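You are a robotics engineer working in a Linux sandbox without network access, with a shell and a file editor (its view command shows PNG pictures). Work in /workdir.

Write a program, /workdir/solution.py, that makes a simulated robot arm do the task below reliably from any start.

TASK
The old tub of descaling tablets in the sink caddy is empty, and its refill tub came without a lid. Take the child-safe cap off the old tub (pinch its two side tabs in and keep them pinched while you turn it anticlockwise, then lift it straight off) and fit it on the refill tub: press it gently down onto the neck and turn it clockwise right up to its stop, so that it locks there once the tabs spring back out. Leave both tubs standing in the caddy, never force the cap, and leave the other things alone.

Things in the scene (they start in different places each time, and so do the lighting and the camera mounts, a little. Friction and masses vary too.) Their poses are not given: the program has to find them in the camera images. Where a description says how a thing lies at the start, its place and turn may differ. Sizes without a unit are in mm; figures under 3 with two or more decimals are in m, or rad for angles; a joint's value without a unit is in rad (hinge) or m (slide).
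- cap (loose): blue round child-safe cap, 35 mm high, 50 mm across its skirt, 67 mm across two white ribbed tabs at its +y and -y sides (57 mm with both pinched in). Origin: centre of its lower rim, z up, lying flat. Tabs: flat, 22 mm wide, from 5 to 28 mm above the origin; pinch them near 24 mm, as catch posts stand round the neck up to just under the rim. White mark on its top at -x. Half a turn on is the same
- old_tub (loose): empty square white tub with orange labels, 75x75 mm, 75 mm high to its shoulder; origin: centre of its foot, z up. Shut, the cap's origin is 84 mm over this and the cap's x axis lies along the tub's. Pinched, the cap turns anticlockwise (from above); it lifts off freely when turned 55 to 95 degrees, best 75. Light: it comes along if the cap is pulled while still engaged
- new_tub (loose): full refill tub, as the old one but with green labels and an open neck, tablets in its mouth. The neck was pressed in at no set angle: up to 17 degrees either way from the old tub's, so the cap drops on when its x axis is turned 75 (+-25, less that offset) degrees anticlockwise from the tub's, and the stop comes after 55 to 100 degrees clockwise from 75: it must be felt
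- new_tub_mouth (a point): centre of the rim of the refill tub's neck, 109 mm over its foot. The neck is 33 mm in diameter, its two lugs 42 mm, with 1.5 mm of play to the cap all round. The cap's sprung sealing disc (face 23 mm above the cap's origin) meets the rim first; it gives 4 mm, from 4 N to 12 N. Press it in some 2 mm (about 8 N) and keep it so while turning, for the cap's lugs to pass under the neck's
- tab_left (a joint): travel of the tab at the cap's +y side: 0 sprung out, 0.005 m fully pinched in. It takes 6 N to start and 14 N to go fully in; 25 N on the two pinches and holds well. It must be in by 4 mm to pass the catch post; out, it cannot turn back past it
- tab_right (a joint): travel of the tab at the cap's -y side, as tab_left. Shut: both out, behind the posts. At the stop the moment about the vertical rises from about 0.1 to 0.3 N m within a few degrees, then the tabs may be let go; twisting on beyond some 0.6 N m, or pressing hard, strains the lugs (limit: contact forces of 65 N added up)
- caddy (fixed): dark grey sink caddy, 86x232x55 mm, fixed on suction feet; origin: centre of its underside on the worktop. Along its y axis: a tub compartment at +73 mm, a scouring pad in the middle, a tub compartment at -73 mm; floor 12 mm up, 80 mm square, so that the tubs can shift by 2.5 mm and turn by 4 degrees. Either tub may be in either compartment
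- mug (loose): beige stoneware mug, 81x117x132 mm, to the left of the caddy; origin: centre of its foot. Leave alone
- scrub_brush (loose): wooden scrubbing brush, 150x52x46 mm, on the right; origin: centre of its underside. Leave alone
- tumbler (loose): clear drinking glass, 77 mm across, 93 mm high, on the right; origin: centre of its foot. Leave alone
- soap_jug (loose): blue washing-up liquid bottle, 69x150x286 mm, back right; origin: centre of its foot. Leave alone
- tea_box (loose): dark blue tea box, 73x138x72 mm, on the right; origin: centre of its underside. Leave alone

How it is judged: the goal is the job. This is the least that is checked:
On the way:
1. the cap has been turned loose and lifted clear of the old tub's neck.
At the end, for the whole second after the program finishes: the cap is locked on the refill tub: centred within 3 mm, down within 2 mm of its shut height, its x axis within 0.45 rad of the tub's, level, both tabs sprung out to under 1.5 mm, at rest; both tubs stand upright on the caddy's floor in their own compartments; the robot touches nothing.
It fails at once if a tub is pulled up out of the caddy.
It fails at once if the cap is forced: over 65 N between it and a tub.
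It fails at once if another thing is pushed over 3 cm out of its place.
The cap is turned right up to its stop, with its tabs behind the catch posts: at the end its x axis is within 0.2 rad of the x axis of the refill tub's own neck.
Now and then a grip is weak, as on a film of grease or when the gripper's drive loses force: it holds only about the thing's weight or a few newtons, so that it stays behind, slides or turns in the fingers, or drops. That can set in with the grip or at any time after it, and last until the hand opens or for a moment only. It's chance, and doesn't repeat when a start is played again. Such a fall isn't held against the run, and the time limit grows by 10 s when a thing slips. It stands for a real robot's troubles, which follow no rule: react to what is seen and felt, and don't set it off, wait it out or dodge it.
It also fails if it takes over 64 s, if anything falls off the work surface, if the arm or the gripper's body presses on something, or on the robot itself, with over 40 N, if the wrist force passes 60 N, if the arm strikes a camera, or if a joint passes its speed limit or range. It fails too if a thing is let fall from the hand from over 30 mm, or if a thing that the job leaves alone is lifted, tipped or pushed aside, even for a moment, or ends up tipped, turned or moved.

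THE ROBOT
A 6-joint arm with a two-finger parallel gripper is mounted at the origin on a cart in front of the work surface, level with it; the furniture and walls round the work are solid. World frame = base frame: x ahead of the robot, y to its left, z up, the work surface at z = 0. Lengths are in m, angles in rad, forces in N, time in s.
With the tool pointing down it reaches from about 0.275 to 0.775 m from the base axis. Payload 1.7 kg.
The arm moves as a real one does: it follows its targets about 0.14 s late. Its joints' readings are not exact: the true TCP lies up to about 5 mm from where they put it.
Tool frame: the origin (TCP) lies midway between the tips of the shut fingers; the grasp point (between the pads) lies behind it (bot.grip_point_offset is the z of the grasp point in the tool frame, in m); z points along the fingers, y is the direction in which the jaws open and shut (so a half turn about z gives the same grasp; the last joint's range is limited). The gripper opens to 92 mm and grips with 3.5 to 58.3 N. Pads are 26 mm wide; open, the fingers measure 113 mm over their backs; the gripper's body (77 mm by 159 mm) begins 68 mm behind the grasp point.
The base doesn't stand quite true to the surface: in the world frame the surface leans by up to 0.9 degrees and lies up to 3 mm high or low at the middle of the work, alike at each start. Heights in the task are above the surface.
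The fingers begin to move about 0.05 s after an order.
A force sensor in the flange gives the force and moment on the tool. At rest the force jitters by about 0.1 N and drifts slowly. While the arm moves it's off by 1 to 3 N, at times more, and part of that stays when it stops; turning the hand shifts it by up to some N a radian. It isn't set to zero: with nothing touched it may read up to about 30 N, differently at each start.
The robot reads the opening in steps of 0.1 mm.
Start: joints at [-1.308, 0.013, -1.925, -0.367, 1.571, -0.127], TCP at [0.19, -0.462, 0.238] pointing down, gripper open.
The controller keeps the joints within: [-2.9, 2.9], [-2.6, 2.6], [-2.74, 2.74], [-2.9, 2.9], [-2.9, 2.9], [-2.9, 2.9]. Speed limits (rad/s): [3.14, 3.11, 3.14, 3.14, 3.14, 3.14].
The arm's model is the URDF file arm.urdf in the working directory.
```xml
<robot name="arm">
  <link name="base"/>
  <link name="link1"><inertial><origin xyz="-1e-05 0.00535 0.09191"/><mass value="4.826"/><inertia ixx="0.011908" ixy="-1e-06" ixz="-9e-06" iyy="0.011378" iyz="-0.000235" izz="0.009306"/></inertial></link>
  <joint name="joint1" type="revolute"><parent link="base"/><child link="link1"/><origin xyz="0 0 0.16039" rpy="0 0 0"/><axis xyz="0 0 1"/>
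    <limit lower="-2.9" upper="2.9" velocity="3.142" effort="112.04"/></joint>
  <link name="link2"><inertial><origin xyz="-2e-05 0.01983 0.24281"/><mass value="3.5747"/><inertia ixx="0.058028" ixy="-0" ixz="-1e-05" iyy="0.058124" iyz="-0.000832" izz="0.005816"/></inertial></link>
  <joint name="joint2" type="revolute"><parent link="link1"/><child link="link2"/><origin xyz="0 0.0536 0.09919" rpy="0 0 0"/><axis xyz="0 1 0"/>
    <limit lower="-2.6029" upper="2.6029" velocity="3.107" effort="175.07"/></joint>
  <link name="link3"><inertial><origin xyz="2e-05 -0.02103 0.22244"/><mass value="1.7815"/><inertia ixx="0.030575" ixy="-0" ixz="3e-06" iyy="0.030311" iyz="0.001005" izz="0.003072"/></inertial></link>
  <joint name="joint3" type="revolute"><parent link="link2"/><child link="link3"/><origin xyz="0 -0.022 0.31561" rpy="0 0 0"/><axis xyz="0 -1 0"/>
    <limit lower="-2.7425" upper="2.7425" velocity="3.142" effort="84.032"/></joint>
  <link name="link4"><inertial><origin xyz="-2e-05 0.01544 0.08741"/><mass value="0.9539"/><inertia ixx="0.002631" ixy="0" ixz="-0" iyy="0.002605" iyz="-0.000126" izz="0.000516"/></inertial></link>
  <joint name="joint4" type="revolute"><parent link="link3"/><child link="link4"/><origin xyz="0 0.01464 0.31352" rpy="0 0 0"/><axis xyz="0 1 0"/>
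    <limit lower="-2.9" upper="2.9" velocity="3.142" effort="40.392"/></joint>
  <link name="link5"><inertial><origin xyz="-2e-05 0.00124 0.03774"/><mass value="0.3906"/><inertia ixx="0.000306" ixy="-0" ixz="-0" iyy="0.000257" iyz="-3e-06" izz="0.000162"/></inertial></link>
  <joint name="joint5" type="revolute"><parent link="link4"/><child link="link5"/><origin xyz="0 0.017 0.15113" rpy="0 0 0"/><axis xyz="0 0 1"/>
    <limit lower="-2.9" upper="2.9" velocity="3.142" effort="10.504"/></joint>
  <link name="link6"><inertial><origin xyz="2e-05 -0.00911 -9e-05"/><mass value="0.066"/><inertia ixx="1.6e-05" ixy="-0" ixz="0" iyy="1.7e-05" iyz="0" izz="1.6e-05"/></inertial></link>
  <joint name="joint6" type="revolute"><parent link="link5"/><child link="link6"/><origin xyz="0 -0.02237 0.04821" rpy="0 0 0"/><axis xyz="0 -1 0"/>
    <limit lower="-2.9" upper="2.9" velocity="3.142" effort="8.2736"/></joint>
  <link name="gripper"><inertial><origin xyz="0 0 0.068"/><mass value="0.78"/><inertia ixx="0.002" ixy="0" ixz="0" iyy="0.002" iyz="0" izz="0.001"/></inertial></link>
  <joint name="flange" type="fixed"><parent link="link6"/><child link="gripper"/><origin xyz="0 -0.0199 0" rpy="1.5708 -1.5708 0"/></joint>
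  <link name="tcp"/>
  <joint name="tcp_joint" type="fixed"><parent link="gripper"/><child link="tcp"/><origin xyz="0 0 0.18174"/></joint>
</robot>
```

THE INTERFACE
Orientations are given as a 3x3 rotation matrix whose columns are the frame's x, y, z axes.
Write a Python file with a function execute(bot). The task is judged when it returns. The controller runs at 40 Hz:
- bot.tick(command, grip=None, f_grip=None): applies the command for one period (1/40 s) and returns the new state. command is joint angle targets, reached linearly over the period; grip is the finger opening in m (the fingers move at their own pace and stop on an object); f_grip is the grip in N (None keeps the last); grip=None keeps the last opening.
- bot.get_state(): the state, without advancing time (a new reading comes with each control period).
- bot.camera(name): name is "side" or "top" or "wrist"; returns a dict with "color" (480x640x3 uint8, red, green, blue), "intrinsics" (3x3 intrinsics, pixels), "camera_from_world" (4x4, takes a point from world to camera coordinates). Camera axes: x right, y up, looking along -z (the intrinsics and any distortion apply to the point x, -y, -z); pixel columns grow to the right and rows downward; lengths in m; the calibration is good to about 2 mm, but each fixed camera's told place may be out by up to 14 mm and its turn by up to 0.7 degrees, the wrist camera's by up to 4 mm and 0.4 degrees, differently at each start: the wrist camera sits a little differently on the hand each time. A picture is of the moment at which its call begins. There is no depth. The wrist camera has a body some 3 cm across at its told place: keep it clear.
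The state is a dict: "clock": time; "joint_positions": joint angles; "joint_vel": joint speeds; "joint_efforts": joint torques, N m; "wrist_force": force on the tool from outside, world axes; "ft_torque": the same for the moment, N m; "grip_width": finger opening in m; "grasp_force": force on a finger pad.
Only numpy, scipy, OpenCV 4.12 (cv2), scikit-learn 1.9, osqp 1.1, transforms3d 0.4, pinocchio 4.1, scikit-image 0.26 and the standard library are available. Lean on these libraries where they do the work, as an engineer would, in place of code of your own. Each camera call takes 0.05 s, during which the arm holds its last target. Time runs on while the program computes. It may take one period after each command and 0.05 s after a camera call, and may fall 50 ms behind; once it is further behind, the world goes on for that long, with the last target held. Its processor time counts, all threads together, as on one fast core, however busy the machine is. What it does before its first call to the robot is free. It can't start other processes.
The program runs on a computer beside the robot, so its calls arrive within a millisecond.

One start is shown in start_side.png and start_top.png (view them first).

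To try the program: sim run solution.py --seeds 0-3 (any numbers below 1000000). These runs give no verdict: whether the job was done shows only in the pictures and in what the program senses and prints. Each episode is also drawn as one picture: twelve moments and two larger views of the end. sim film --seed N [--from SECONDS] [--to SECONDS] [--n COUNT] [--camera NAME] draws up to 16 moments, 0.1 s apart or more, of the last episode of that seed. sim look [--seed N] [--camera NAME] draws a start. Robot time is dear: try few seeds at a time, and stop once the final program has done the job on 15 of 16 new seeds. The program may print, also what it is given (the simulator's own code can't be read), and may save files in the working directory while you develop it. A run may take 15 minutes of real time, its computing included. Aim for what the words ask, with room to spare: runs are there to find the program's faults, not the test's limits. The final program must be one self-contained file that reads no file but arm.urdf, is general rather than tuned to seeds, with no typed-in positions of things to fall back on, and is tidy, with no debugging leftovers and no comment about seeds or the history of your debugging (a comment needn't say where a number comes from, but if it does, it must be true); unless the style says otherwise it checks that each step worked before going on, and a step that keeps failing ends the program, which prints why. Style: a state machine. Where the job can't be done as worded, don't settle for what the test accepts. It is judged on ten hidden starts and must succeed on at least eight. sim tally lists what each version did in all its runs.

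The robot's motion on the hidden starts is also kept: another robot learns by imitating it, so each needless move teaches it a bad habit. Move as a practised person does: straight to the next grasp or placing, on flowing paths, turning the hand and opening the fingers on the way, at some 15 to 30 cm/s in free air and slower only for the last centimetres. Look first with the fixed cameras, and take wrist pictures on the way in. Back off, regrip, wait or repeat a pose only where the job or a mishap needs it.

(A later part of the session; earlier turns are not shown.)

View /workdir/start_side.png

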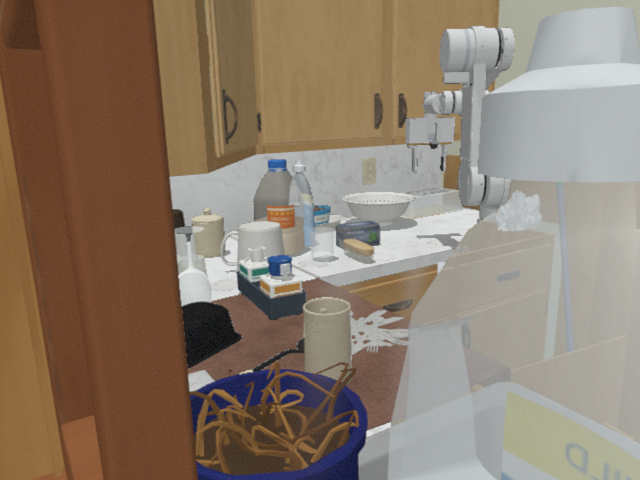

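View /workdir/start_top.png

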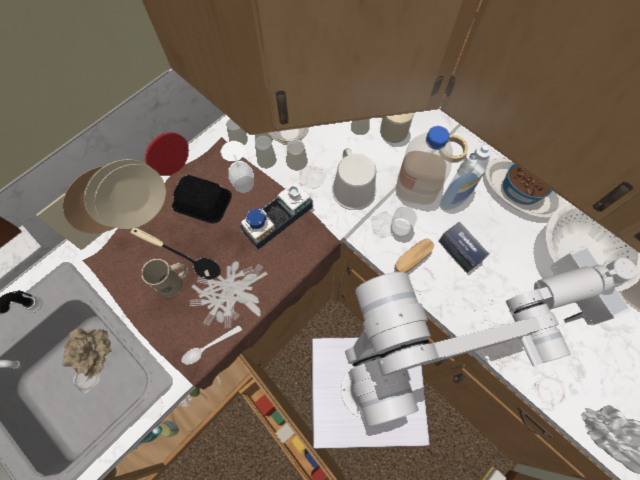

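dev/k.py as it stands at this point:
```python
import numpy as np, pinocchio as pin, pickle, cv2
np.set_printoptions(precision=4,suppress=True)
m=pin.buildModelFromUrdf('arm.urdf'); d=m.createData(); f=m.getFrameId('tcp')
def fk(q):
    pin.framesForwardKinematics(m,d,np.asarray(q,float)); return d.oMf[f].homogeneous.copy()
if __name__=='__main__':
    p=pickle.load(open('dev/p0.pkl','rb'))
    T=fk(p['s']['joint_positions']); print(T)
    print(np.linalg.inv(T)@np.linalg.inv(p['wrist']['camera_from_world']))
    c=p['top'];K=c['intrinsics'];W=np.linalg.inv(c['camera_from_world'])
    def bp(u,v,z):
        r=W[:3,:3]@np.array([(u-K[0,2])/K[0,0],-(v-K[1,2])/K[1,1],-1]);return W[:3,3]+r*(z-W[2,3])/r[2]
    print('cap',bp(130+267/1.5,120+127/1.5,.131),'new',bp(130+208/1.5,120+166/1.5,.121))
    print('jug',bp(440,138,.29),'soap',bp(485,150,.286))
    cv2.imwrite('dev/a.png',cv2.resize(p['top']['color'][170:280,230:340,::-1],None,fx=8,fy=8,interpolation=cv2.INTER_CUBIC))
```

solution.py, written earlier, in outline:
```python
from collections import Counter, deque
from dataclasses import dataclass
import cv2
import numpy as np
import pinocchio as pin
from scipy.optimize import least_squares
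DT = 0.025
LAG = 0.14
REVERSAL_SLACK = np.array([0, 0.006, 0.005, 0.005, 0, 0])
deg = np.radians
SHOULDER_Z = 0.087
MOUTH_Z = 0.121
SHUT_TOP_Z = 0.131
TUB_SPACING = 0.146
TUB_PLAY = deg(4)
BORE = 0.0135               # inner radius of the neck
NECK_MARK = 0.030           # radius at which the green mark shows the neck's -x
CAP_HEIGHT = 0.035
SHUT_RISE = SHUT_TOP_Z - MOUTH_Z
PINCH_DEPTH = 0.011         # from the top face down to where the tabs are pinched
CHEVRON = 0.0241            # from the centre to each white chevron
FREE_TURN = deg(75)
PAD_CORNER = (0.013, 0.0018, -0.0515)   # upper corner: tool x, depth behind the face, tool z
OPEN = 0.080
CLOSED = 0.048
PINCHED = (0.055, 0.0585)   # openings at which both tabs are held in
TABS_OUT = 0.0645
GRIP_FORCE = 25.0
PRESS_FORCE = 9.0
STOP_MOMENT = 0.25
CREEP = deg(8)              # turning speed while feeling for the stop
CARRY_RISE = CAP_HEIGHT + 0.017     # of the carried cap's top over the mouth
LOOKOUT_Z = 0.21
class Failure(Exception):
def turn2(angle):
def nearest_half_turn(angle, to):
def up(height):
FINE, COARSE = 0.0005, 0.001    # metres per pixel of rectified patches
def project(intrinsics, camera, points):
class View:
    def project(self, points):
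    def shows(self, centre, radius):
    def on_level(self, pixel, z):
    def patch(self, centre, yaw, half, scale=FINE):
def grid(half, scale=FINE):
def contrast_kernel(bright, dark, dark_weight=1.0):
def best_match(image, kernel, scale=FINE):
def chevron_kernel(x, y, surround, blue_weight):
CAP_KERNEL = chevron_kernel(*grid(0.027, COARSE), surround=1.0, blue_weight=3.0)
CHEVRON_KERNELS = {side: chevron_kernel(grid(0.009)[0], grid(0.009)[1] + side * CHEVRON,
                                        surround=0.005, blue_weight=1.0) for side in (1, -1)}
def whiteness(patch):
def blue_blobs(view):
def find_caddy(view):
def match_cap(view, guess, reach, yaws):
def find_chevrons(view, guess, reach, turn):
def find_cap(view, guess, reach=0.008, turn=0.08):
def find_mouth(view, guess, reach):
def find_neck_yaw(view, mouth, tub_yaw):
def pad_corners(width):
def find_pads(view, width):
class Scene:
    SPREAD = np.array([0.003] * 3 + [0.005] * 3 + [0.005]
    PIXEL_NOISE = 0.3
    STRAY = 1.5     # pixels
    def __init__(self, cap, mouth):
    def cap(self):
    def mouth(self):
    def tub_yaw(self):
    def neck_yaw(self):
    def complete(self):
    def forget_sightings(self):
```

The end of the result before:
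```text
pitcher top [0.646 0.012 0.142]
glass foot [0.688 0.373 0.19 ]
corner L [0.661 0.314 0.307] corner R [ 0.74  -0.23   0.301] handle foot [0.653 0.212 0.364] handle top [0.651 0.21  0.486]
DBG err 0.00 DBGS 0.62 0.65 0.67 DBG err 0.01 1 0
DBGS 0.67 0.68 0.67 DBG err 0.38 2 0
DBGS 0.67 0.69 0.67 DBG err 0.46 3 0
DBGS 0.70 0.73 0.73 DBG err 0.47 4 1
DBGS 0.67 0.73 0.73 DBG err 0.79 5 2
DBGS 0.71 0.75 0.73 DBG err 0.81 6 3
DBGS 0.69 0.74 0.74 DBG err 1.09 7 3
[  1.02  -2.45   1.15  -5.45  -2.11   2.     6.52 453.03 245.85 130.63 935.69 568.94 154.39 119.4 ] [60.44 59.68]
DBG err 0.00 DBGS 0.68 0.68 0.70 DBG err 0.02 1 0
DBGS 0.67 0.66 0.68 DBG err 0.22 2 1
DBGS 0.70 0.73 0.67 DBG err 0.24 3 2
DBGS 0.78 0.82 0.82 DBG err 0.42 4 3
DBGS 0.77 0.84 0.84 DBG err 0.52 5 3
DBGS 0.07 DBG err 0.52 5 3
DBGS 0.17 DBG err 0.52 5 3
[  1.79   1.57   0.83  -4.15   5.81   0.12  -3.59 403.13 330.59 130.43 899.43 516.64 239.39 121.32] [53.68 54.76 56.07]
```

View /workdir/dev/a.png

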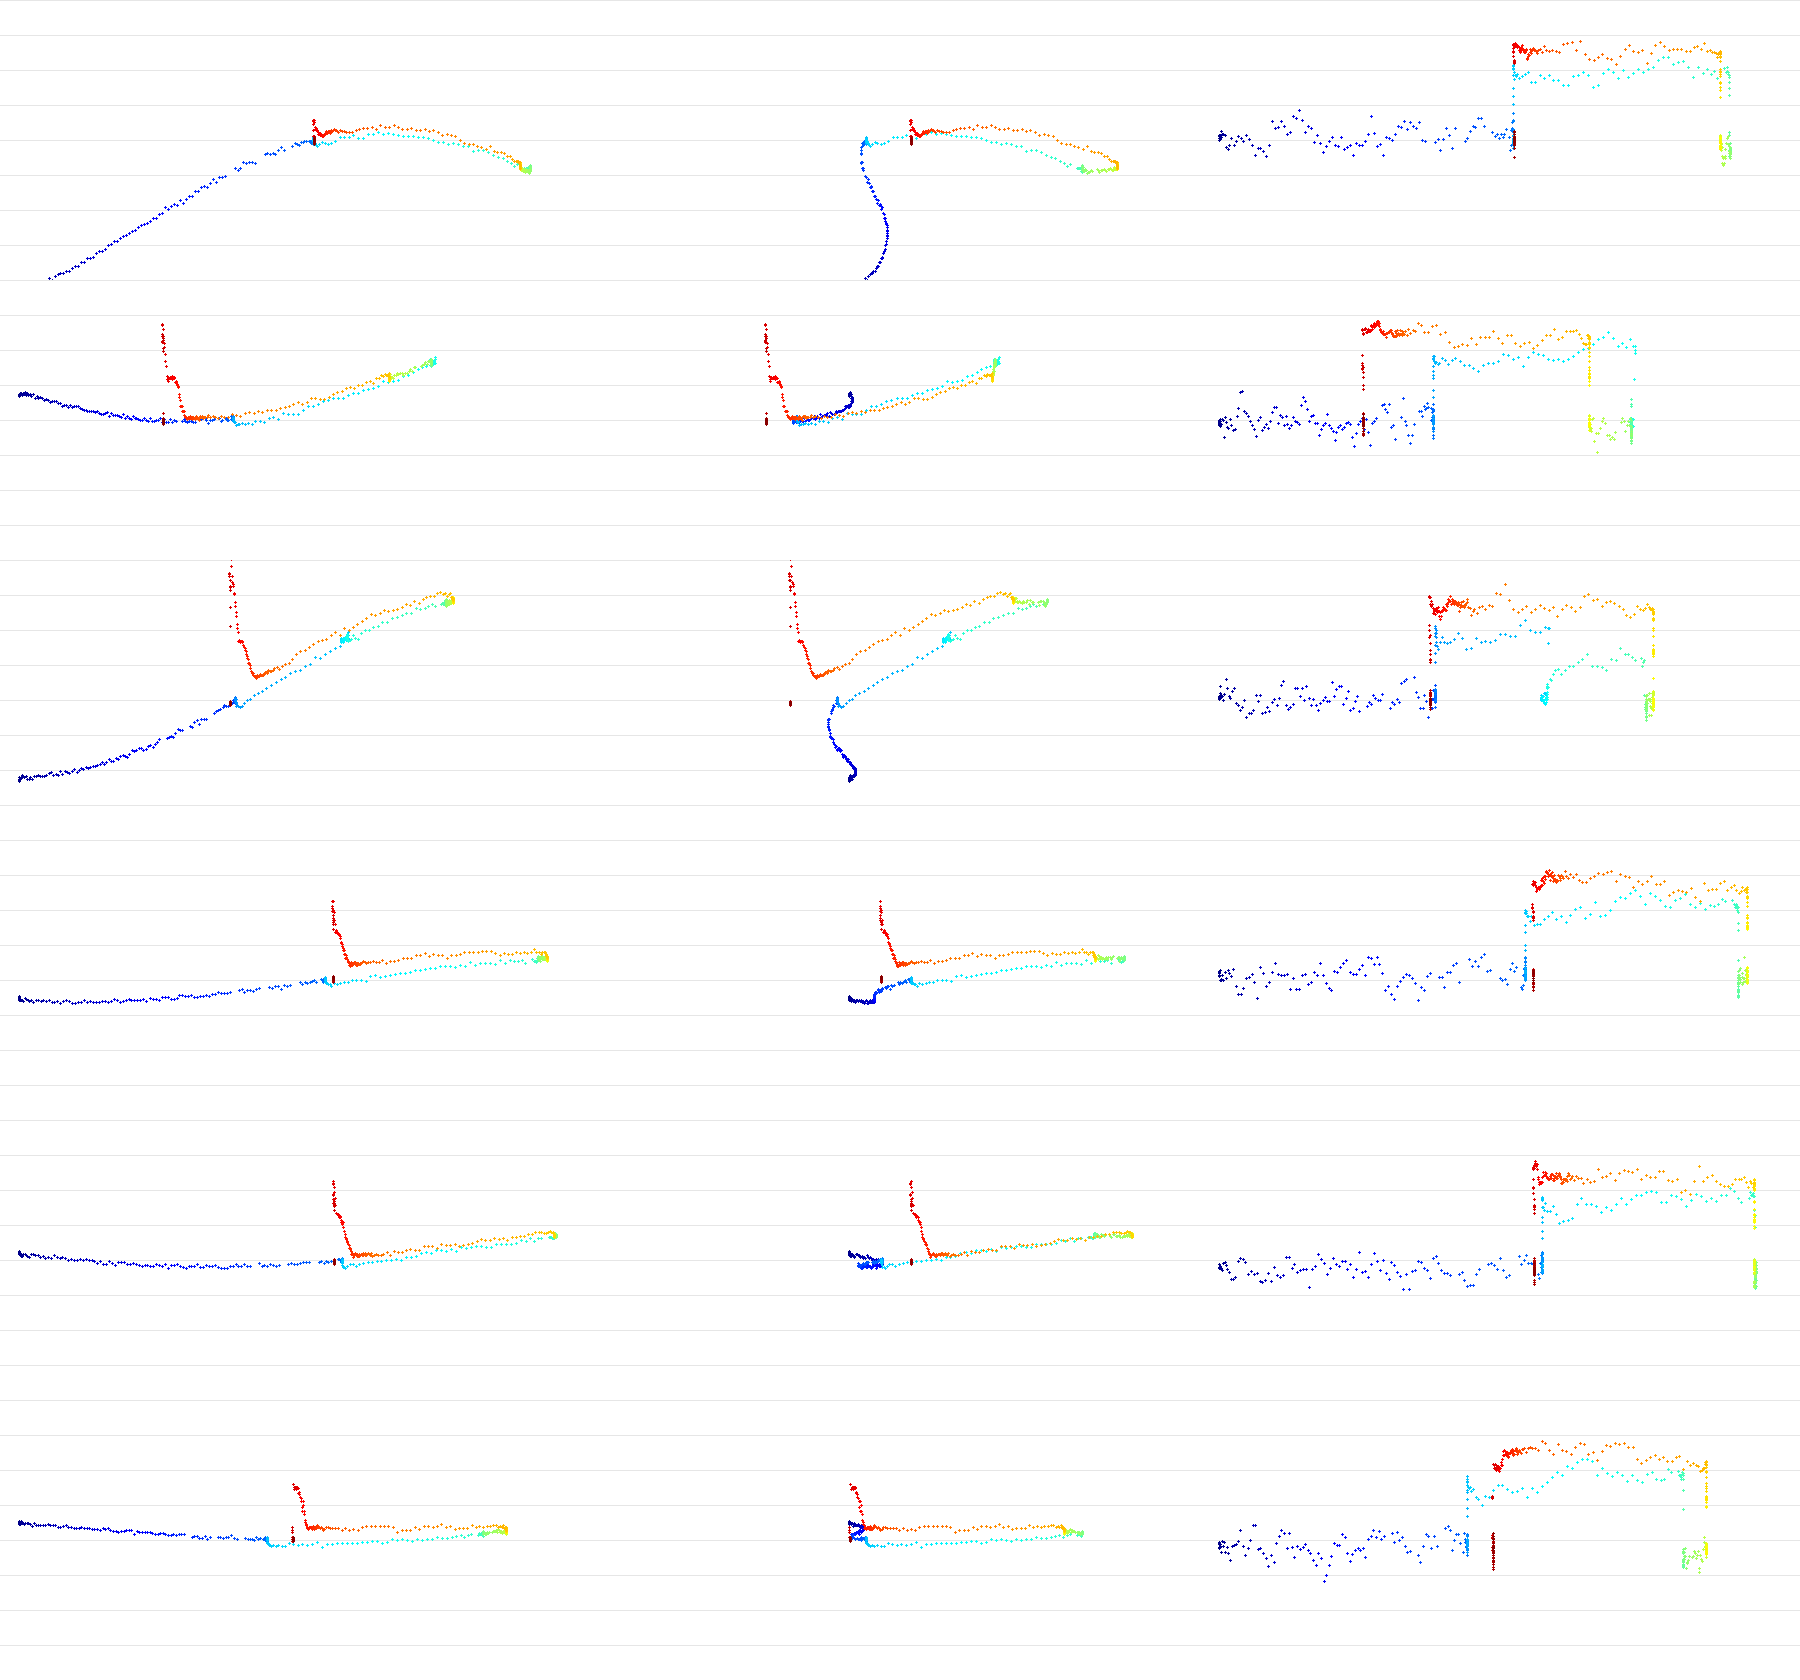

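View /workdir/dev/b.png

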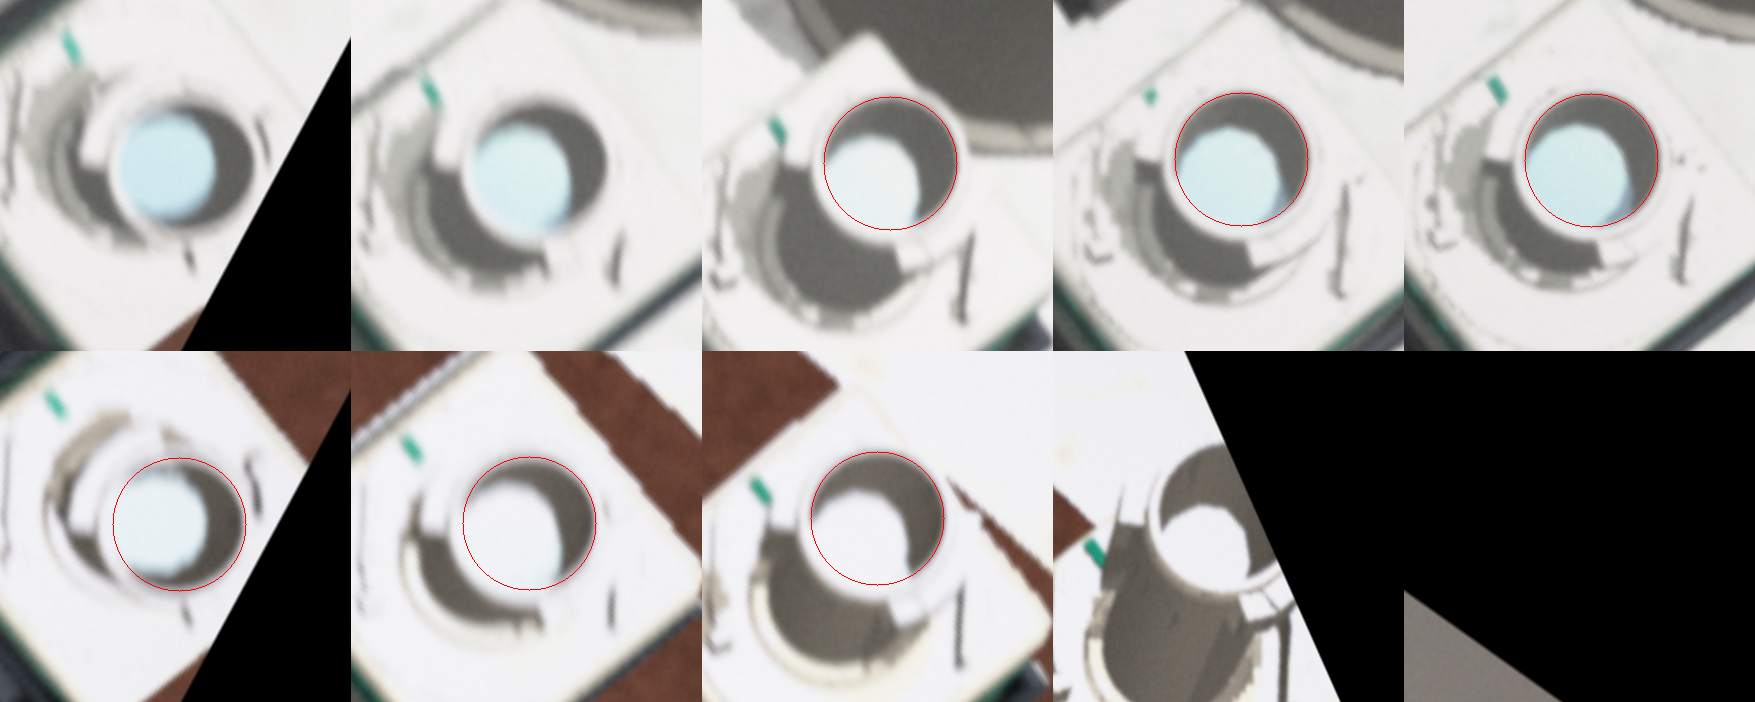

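```bash
cd /workdir; cat > dev/obs.py <<'E'
import sys,pickle,glob,io,contextlib;sys.path.insert(0,'dev');sys.path.insert(0,'.')
import solution as S,numpy as np
from k import fk
class J(S.Job):
    def __init__(s):s.arm=type('A',(),{})()
V=lambda s:S.View(s['color'],s['intrinsics'],np.linalg.inv(s['camera_from_world']),fk(s['s']['joint_positions']))
ALL={}
for g in sorted(glob.glob('dev/r_*.pkl')+glob.glob('dev/p1*.pkl')):
  with contextlib.redirect_stdout(io.StringIO()):
    P=pickle.load(open(g,'rb'));D=P['shots']
    if 'top' in P:D=[P['top']|{'s':D[0]['s']}]+D
    p,th=S.find_caddy(V(D[0]))
    j=J();j.scene=sc=S.Scene([*p[:2],.131,th%np.pi-np.pi/2],[*p[:2]+.146*np.array([np.cos(th),np.sin(th)]),.121]);O=[];gr=False;rel=False
    for s in D[1:]:
        if s.get('name')=='top':continue
        w=j.arm.width=s['s']['grip_width'];v=sc.calibrated(V(s));o=dict(q=s['s']['joint_positions'],qd=s['s']['joint_vel'],t=s['s']['clock'])
        gr|=w<.06
        if gr and w>.06:break
        if not sc.pads:j.sight_pads(v);sc.solve();pads=(w,sc.pads[1]);continue
        a,b=len(sc.cap_sightings),len(sc.mouth_sightings)
        if not gr:j.sight_cap(v)
        j.sight_mouth(v)
        if len(sc.cap_sightings)>a:o['cap']=sc.cap_sightings[-1][1]
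        if len(sc.mouth_sightings)>b:o['mouth']=sc.mouth_sightings[-1][1]
        sc.solve();O.append(o)
    ALL[g[4:-4]]=dict(O=O,pads=pads,K=sc.intrinsics,mount=sc.told_mount,x=sc.values[7:])
pickle.dump(ALL,open('dev/obs.pkl','wb'))
E
cat > dev/t11.py <<'E'
import sys,pickle;sys.path.insert(0,'dev');sys.path.insert(0,'.')
from k import *
import solution as S
from scipy.optimize import least_squares
np.set_printoptions(precision=2,suppress=True,linewidth=190)
ALL=pickle.load(open('dev/obs.pkl','rb'))
def fit(A,use,pr=False):
    sp=np.r_[[.003]*3,[.005]*3,[.005*('j' in use)]*5,.005,.01*('f' in use),.03*('k' in use),.02*('t' in use),[.01]*3,.1,[.01]*3]
    def res(z,pr=False):
        x=z*sp;M=A['mount'].copy();M[:3,3]+=x[:3];M[:3,:3]=M[:3,:3]@pin.exp3(x[3:6]);K=A['K'];cap=A['x'][:4]+x[15:19];mo=A['x'][4:]+x[19:];r=[]
        def pj(C,P):
            d=S.project(K,C,P)-K[:2,2];return K[:2,2]+d*(1+x[12]+x[13]*(d**2).sum(-1,keepdims=True)/336**2)
        r.append((pj(M,S.pad_corners(A['pads'][0]))-A['pads'][1]).ravel())
        for o in A['O']:
            C=fk(o['q']+x[6:12]+o['qd']*x[14])@M;n=len(r)
            if 'cap' in o:r.append((pj(C,cap[:3]+np.outer([1,-1],[-np.sin(cap[3]),np.cos(cap[3]),0])*S.CHEVRON)-o['cap']).ravel())
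            if 'mouth' in o:r.append(pj(C,mo)-o['mouth'])
            if pr:print('   ',round(o['t'],2),r[n:])
        return np.r_[np.concatenate(r)/.15,z]
    f=least_squares(res,np.zeros(len(sp)));x=f.x*sp
    if pr:res(f.x,True)
    return 2*f.cost,x*1e3,(A['x'][4:]+x[19:])*1e3
for n,A in ALL.items():
    print(n,*['%s %.0f'%(u,fit(A,u)[0]) for u in('-','j','f','k','t','jfkt')]);c,x,m=fit(A,'jfkt');print('     ',x[:6],x[6:12],x[12:15],m,fit(A,'-')[2],A['K'][0,0].round(1))
fit(ALL['r_8c88'],'-',True)
L=pickle.load(open('dev/r_8c88.pkl','rb'))['log']
for l in L[-4:]:T=fk(l[2]['joint_positions']);print(T[:3,3]*1e3,np.degrees(np.arctan2(T[1,0],T[0,0])),l[2]['wrist_force'],l[2]['ft_torque'])
E
python dev/obs.py; python dev/t11.py
```

```bash
cd /workdir; for s in $(seq 60 159); do p=$(sim look --seed $s --camera top | awk '{print $2}'); mv $p dev/top_$s.png; done
cat > dev/t12.py <<'E'
import sys,pickle;sys.path.insert(0,'dev');sys.path.insert(0,'.')
import solution as S,numpy as np,cv2
c=pickle.load(open('dev/p0.pkl','rb'))['top'];ref=cv2.imread('dev/top_0.png',0);sift=cv2.SIFT_create();m=np.zeros_like(ref);m[100:400,50:560]=255;m[270:,330:]=0
k0,d0=sift.detectAndCompute(ref,m);R=[]
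for s in range(160):
    im=cv2.imread(f'dev/top_{s}.png');k,d=sift.detectAndCompute(cv2.cvtColor(im,cv2.COLOR_BGR2GRAY),None)
    M=[a for a,b in cv2.BFMatcher().knnMatch(d0,d,k=2) if a.distance<.75*b.distance]
    H,_=cv2.findHomography(np.float32([k[a.trainIdx].pt for a in M]),np.float32([k0[a.queryIdx].pt for a in M]),cv2.RANSAC,1.5)
    raw=S.find_caddy(S.View(im[...,::-1].copy(),c['intrinsics'],np.linalg.inv(c['camera_from_world'])))
    r=S.find_caddy(S.View(cv2.warpPerspective(im,H,(640,480))[...,::-1].copy(),c['intrinsics'],np.linalg.inv(c['camera_from_world'])))
    if r is None or raw is None:print('miss',s);continue
    p,th=r;p=p+[-.011,.0065];n=p+.146*np.array([np.cos(th),np.sin(th)]);R.append([s,*p,*n,np.degrees(th%np.pi-np.pi/2)])
R=np.array(R);np.set_printoptions(precision=3,suppress=True);print(R[:11]);mid=(R[:,1:3]+R[:,3:5])/2;print(mid.min(0),mid.max(0),R[:,5].min(),R[:,5].max())
sc=np.maximum(R[:,1]+.145*(R[:,2]-.15),R[:,3]+.145*(R[:,4]-.15));o=np.argsort(-sc)[:16];print(np.c_[R[o],sc[o]]);np.save('dev/starts.npy',R)
E
python dev/t12.py
```

```text
p1_120 - 25 j 20 f 24 k 25 t 21 jfkt 18
      [ 1.81 -2.2   0.52  6.06 -2.4   1.08] [-0.08 -2.07 -0.29  1.6   0.9  -1.06] [-1.26  0.21  0.19] [477.59 303.68 122.02] [477.88 303.51 121.18] 336.0
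p1_286 - 32 j 17 f 26 k 30 t 32 jfkt 16
      [-0.25 -1.83  2.29  6.16  0.08  2.02] [-0.15  0.62 -1.01  0.91  2.03 -0.73] [-1.84  0.4  -0.22] [546.17 150.44 120.59] [546.95 150.15 121.33] 336.0
p1_312 - 40 j 18 f 39 k 38 t 37 jfkt 16
      [-2.18 -1.48 -1.55  0.18  1.4   4.49] [-0.13 -2.98 -1.92 -2.62  2.84 -4.79] [-3.47 -1.2   0.1 ] [466.8  157.28 122.19] [466.64 156.59 120.63] 336.0
r_02f4 - 33 j 30 f 33 k 28 t 28 jfkt 19
      [ 1.22  2.27 -0.32  5.98  1.17 -4.41] [-0.08  4.6  -0.86 -1.23  1.62 -7.15] [ 0.94  5.06 -0.69] [407.68 308.84 117.8 ] [408.55 308.98 120.66] 336.0
r_12dc - 5 j 4 f 5 k 5 t 4 jfkt 2
      [ 2.3  -1.97  0.14  2.73 -0.64  0.94] [-0.05 -1.08 -0.26 -0.89  0.09  0.88] [4.02 0.34 2.02] [478.31 303.54 121.95] [477.95 303.38 121.23] 336.0
r_2f27 - 6 j 6 f 5 k 6 t 6 jfkt 4
      [ 2.53  1.51 -1.61 -0.42 -2.62 -3.32] [ 0.14 -0.53  1.87 -0.51 -1.   -3.77] [-3.95 -3.46  1.24] [470.86 287.49 121.75] [469.26 287.86 119.68] 336.0
r_4147 - 14 j 7 f 14 k 13 t 10 jfkt 6
      [-0.05  0.82  0.77  4.8   1.86 -3.41] [-0.2   1.09 -4.53  1.57  1.58 -1.2 ] [-3.86 -0.36  0.76] [428.64 315.19 118.62] [430.67 315.55 120.47] 336.0
r_493d - 6 j 5 f 6 k 5 t 5 jfkt 4
      [-2.1  -1.23 -2.01  0.32  3.1   4.51] [-0.21  1.29  0.41  0.35  2.3  -2.3 ] [-1.05  3.95  0.29] [465.94 156.9  120.25] [466.72 156.31 120.69] 336.0
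r_573f - 27 j 21 f 23 k 27 t 8 jfkt 6
      [ 2.54 -0.65 -0.43  4.09  4.05  3.04] [ 0.07 -0.5  -0.76  1.41 -0.38 -4.02] [-4.79 -1.64 -2.94] [512.68 311.51 121.03] [513.26 311.89 121.12] 336.0
r_677f - 9 j 7 f 8 k 9 t 7 jfkt 5
      [-0.81 -0.6  -2.75  2.95 -0.1  -1.44] [-0.07  0.29 -2.81 -1.6   0.81 -0.63] [-5.72 -1.02  0.78] [457.71 291.6  120.21] [458.4  291.63 120.95] 336.0
r_75b8 - 6 j 5 f 6 k 5 t 5 jfkt 4
      [ 0.44 -1.59  2.31  1.32  1.71  1.08] [-0.14  1.22 -0.94  0.43  1.32 -0.38] [0.47 1.08 0.66] [545.49 150.37 120.08] [546.29 150.09 121.13] 336.0
r_7b5c - 6 j 5 f 6 k 6 t 3 jfkt 3
      [ 0.18 -0.75  1.02  1.89 -0.03  0.2 ] [-0.13  1.25 -0.82  0.04  1.12 -1.49] [1.13 0.38 1.4 ] [499.36 283.98 120.34] [499.77 283.76 121.26] 336.0
r_8c88 - 173 j 65 f 171 k 162 t 53 jfkt 32
      [ 0.18 -1.11  2.84 -2.55  7.28  0.56] [-0.59  9.64 -0.51  1.51  1.03 -3.01] [-18.08   6.02  -3.52] [566.55 156.29 115.93] [568.73 153.62 118.92] 336.0
r_f9ec - 46 j 36 f 46 k 40 t 21 jfkt 17
      [ 1.55  1.28  1.7  -4.25  3.78  0.17] [ 0.03  5.29 -0.4   3.3   2.28 -4.8 ] [-8.11  3.19 -4.56] [514.69 237.69 117.87] [515.22 238.52 121.22] 336.0
    2.27 [array([-0.79, -0.11,  0.45,  0.33])]
    2.52 [array([-0.07,  0.05,  0.51,  0.22])]
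    2.77 [array([0.58, 0.32, 0.44, 0.27])]
    3.02 [array([ 0.48,  0.01,  0.18, -0.4 ]), array([0.02, 0.21])]
    3.83 [array([-0.13,  0.09, -0.43, -0.59]), array([-0.03, -0.3 ])]
    4.55 [array([-0.3 ,  0.14, -0.51, -0.47]), array([0.02, 0.08])]
    6.62 []
    8.0 []
    8.65 []
    9.22 []
[572.01 151.79 171.42] 135.66178128087574 [-11.53  -2.08  -6.41] [ 0.19 -0.02 -0.21]
[573.13 150.65 172.65] 135.6676173403018 [-12.3   -2.56  -7.63] [ 0.19 -0.01 -0.21]
[574.52 149.28 173.94] 135.697168937885 [-18.66  -2.03  -7.83] [0.09 0.15 0.15]
[575.47 148.08 174.47] 136.15017290241633 [-68.73   0.41  -6.  ] [0.2  1.07 2.47]
```

```text
miss 79
[[ 0.     0.558  0.182  0.485  0.308 30.   ]
 [ 1.     0.533  0.231  0.411  0.312 56.   ]
 [ 2.     0.563  0.176  0.518  0.315 18.   ]
 [ 3.     0.579  0.161  0.506  0.288 30.   ]
 [ 4.     0.519  0.161  0.464  0.296 22.   ]
 [ 5.     0.371  0.268  0.468  0.159 42.   ]
 [ 6.     0.523  0.298  0.548  0.154 10.   ]
 [ 7.     0.535  0.212  0.434  0.317 44.   ]
 [ 8.     0.407  0.334  0.518  0.24  50.   ]
 [ 9.     0.454  0.249  0.566  0.155 50.   ]
 [10.     0.502  0.148  0.472  0.291 12.   ]]
[0.406 0.159] [0.568 0.352] 5.999999999999983 72.0
[[ 14.      0.503   0.372   0.6     0.264  42.      0.617]
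 [ 42.      0.59    0.278   0.501   0.393  38.      0.609]
 [ 53.      0.485   0.373   0.59    0.272  46.      0.608]
 [ 66.      0.47    0.397   0.585   0.307  52.      0.608]
 [104.      0.484   0.376   0.589   0.274  46.      0.607]
 [135.      0.454   0.283   0.593   0.238  72.      0.606]
 [ 57.      0.548   0.356   0.588   0.216  16.      0.597]
 [ 31.      0.58    0.256   0.479   0.361  44.      0.596]
 [ 32.      0.467   0.359   0.579   0.265  50.      0.595]
 [ 71.      0.477   0.393   0.575   0.284  42.      0.594]
 [ 24.      0.587   0.175   0.532   0.31   22.      0.591]
 [153.      0.579   0.229   0.458   0.31   56.      0.591]
 [127.      0.455   0.261   0.582   0.188  60.      0.587]
 [ 86.      0.576   0.225   0.507   0.354  28.      0.586]
 [ 55.      0.447   0.373   0.565   0.287  54.      0.585]
 [ 61.      0.454   0.395   0.563   0.297  48.      0.584]]
```

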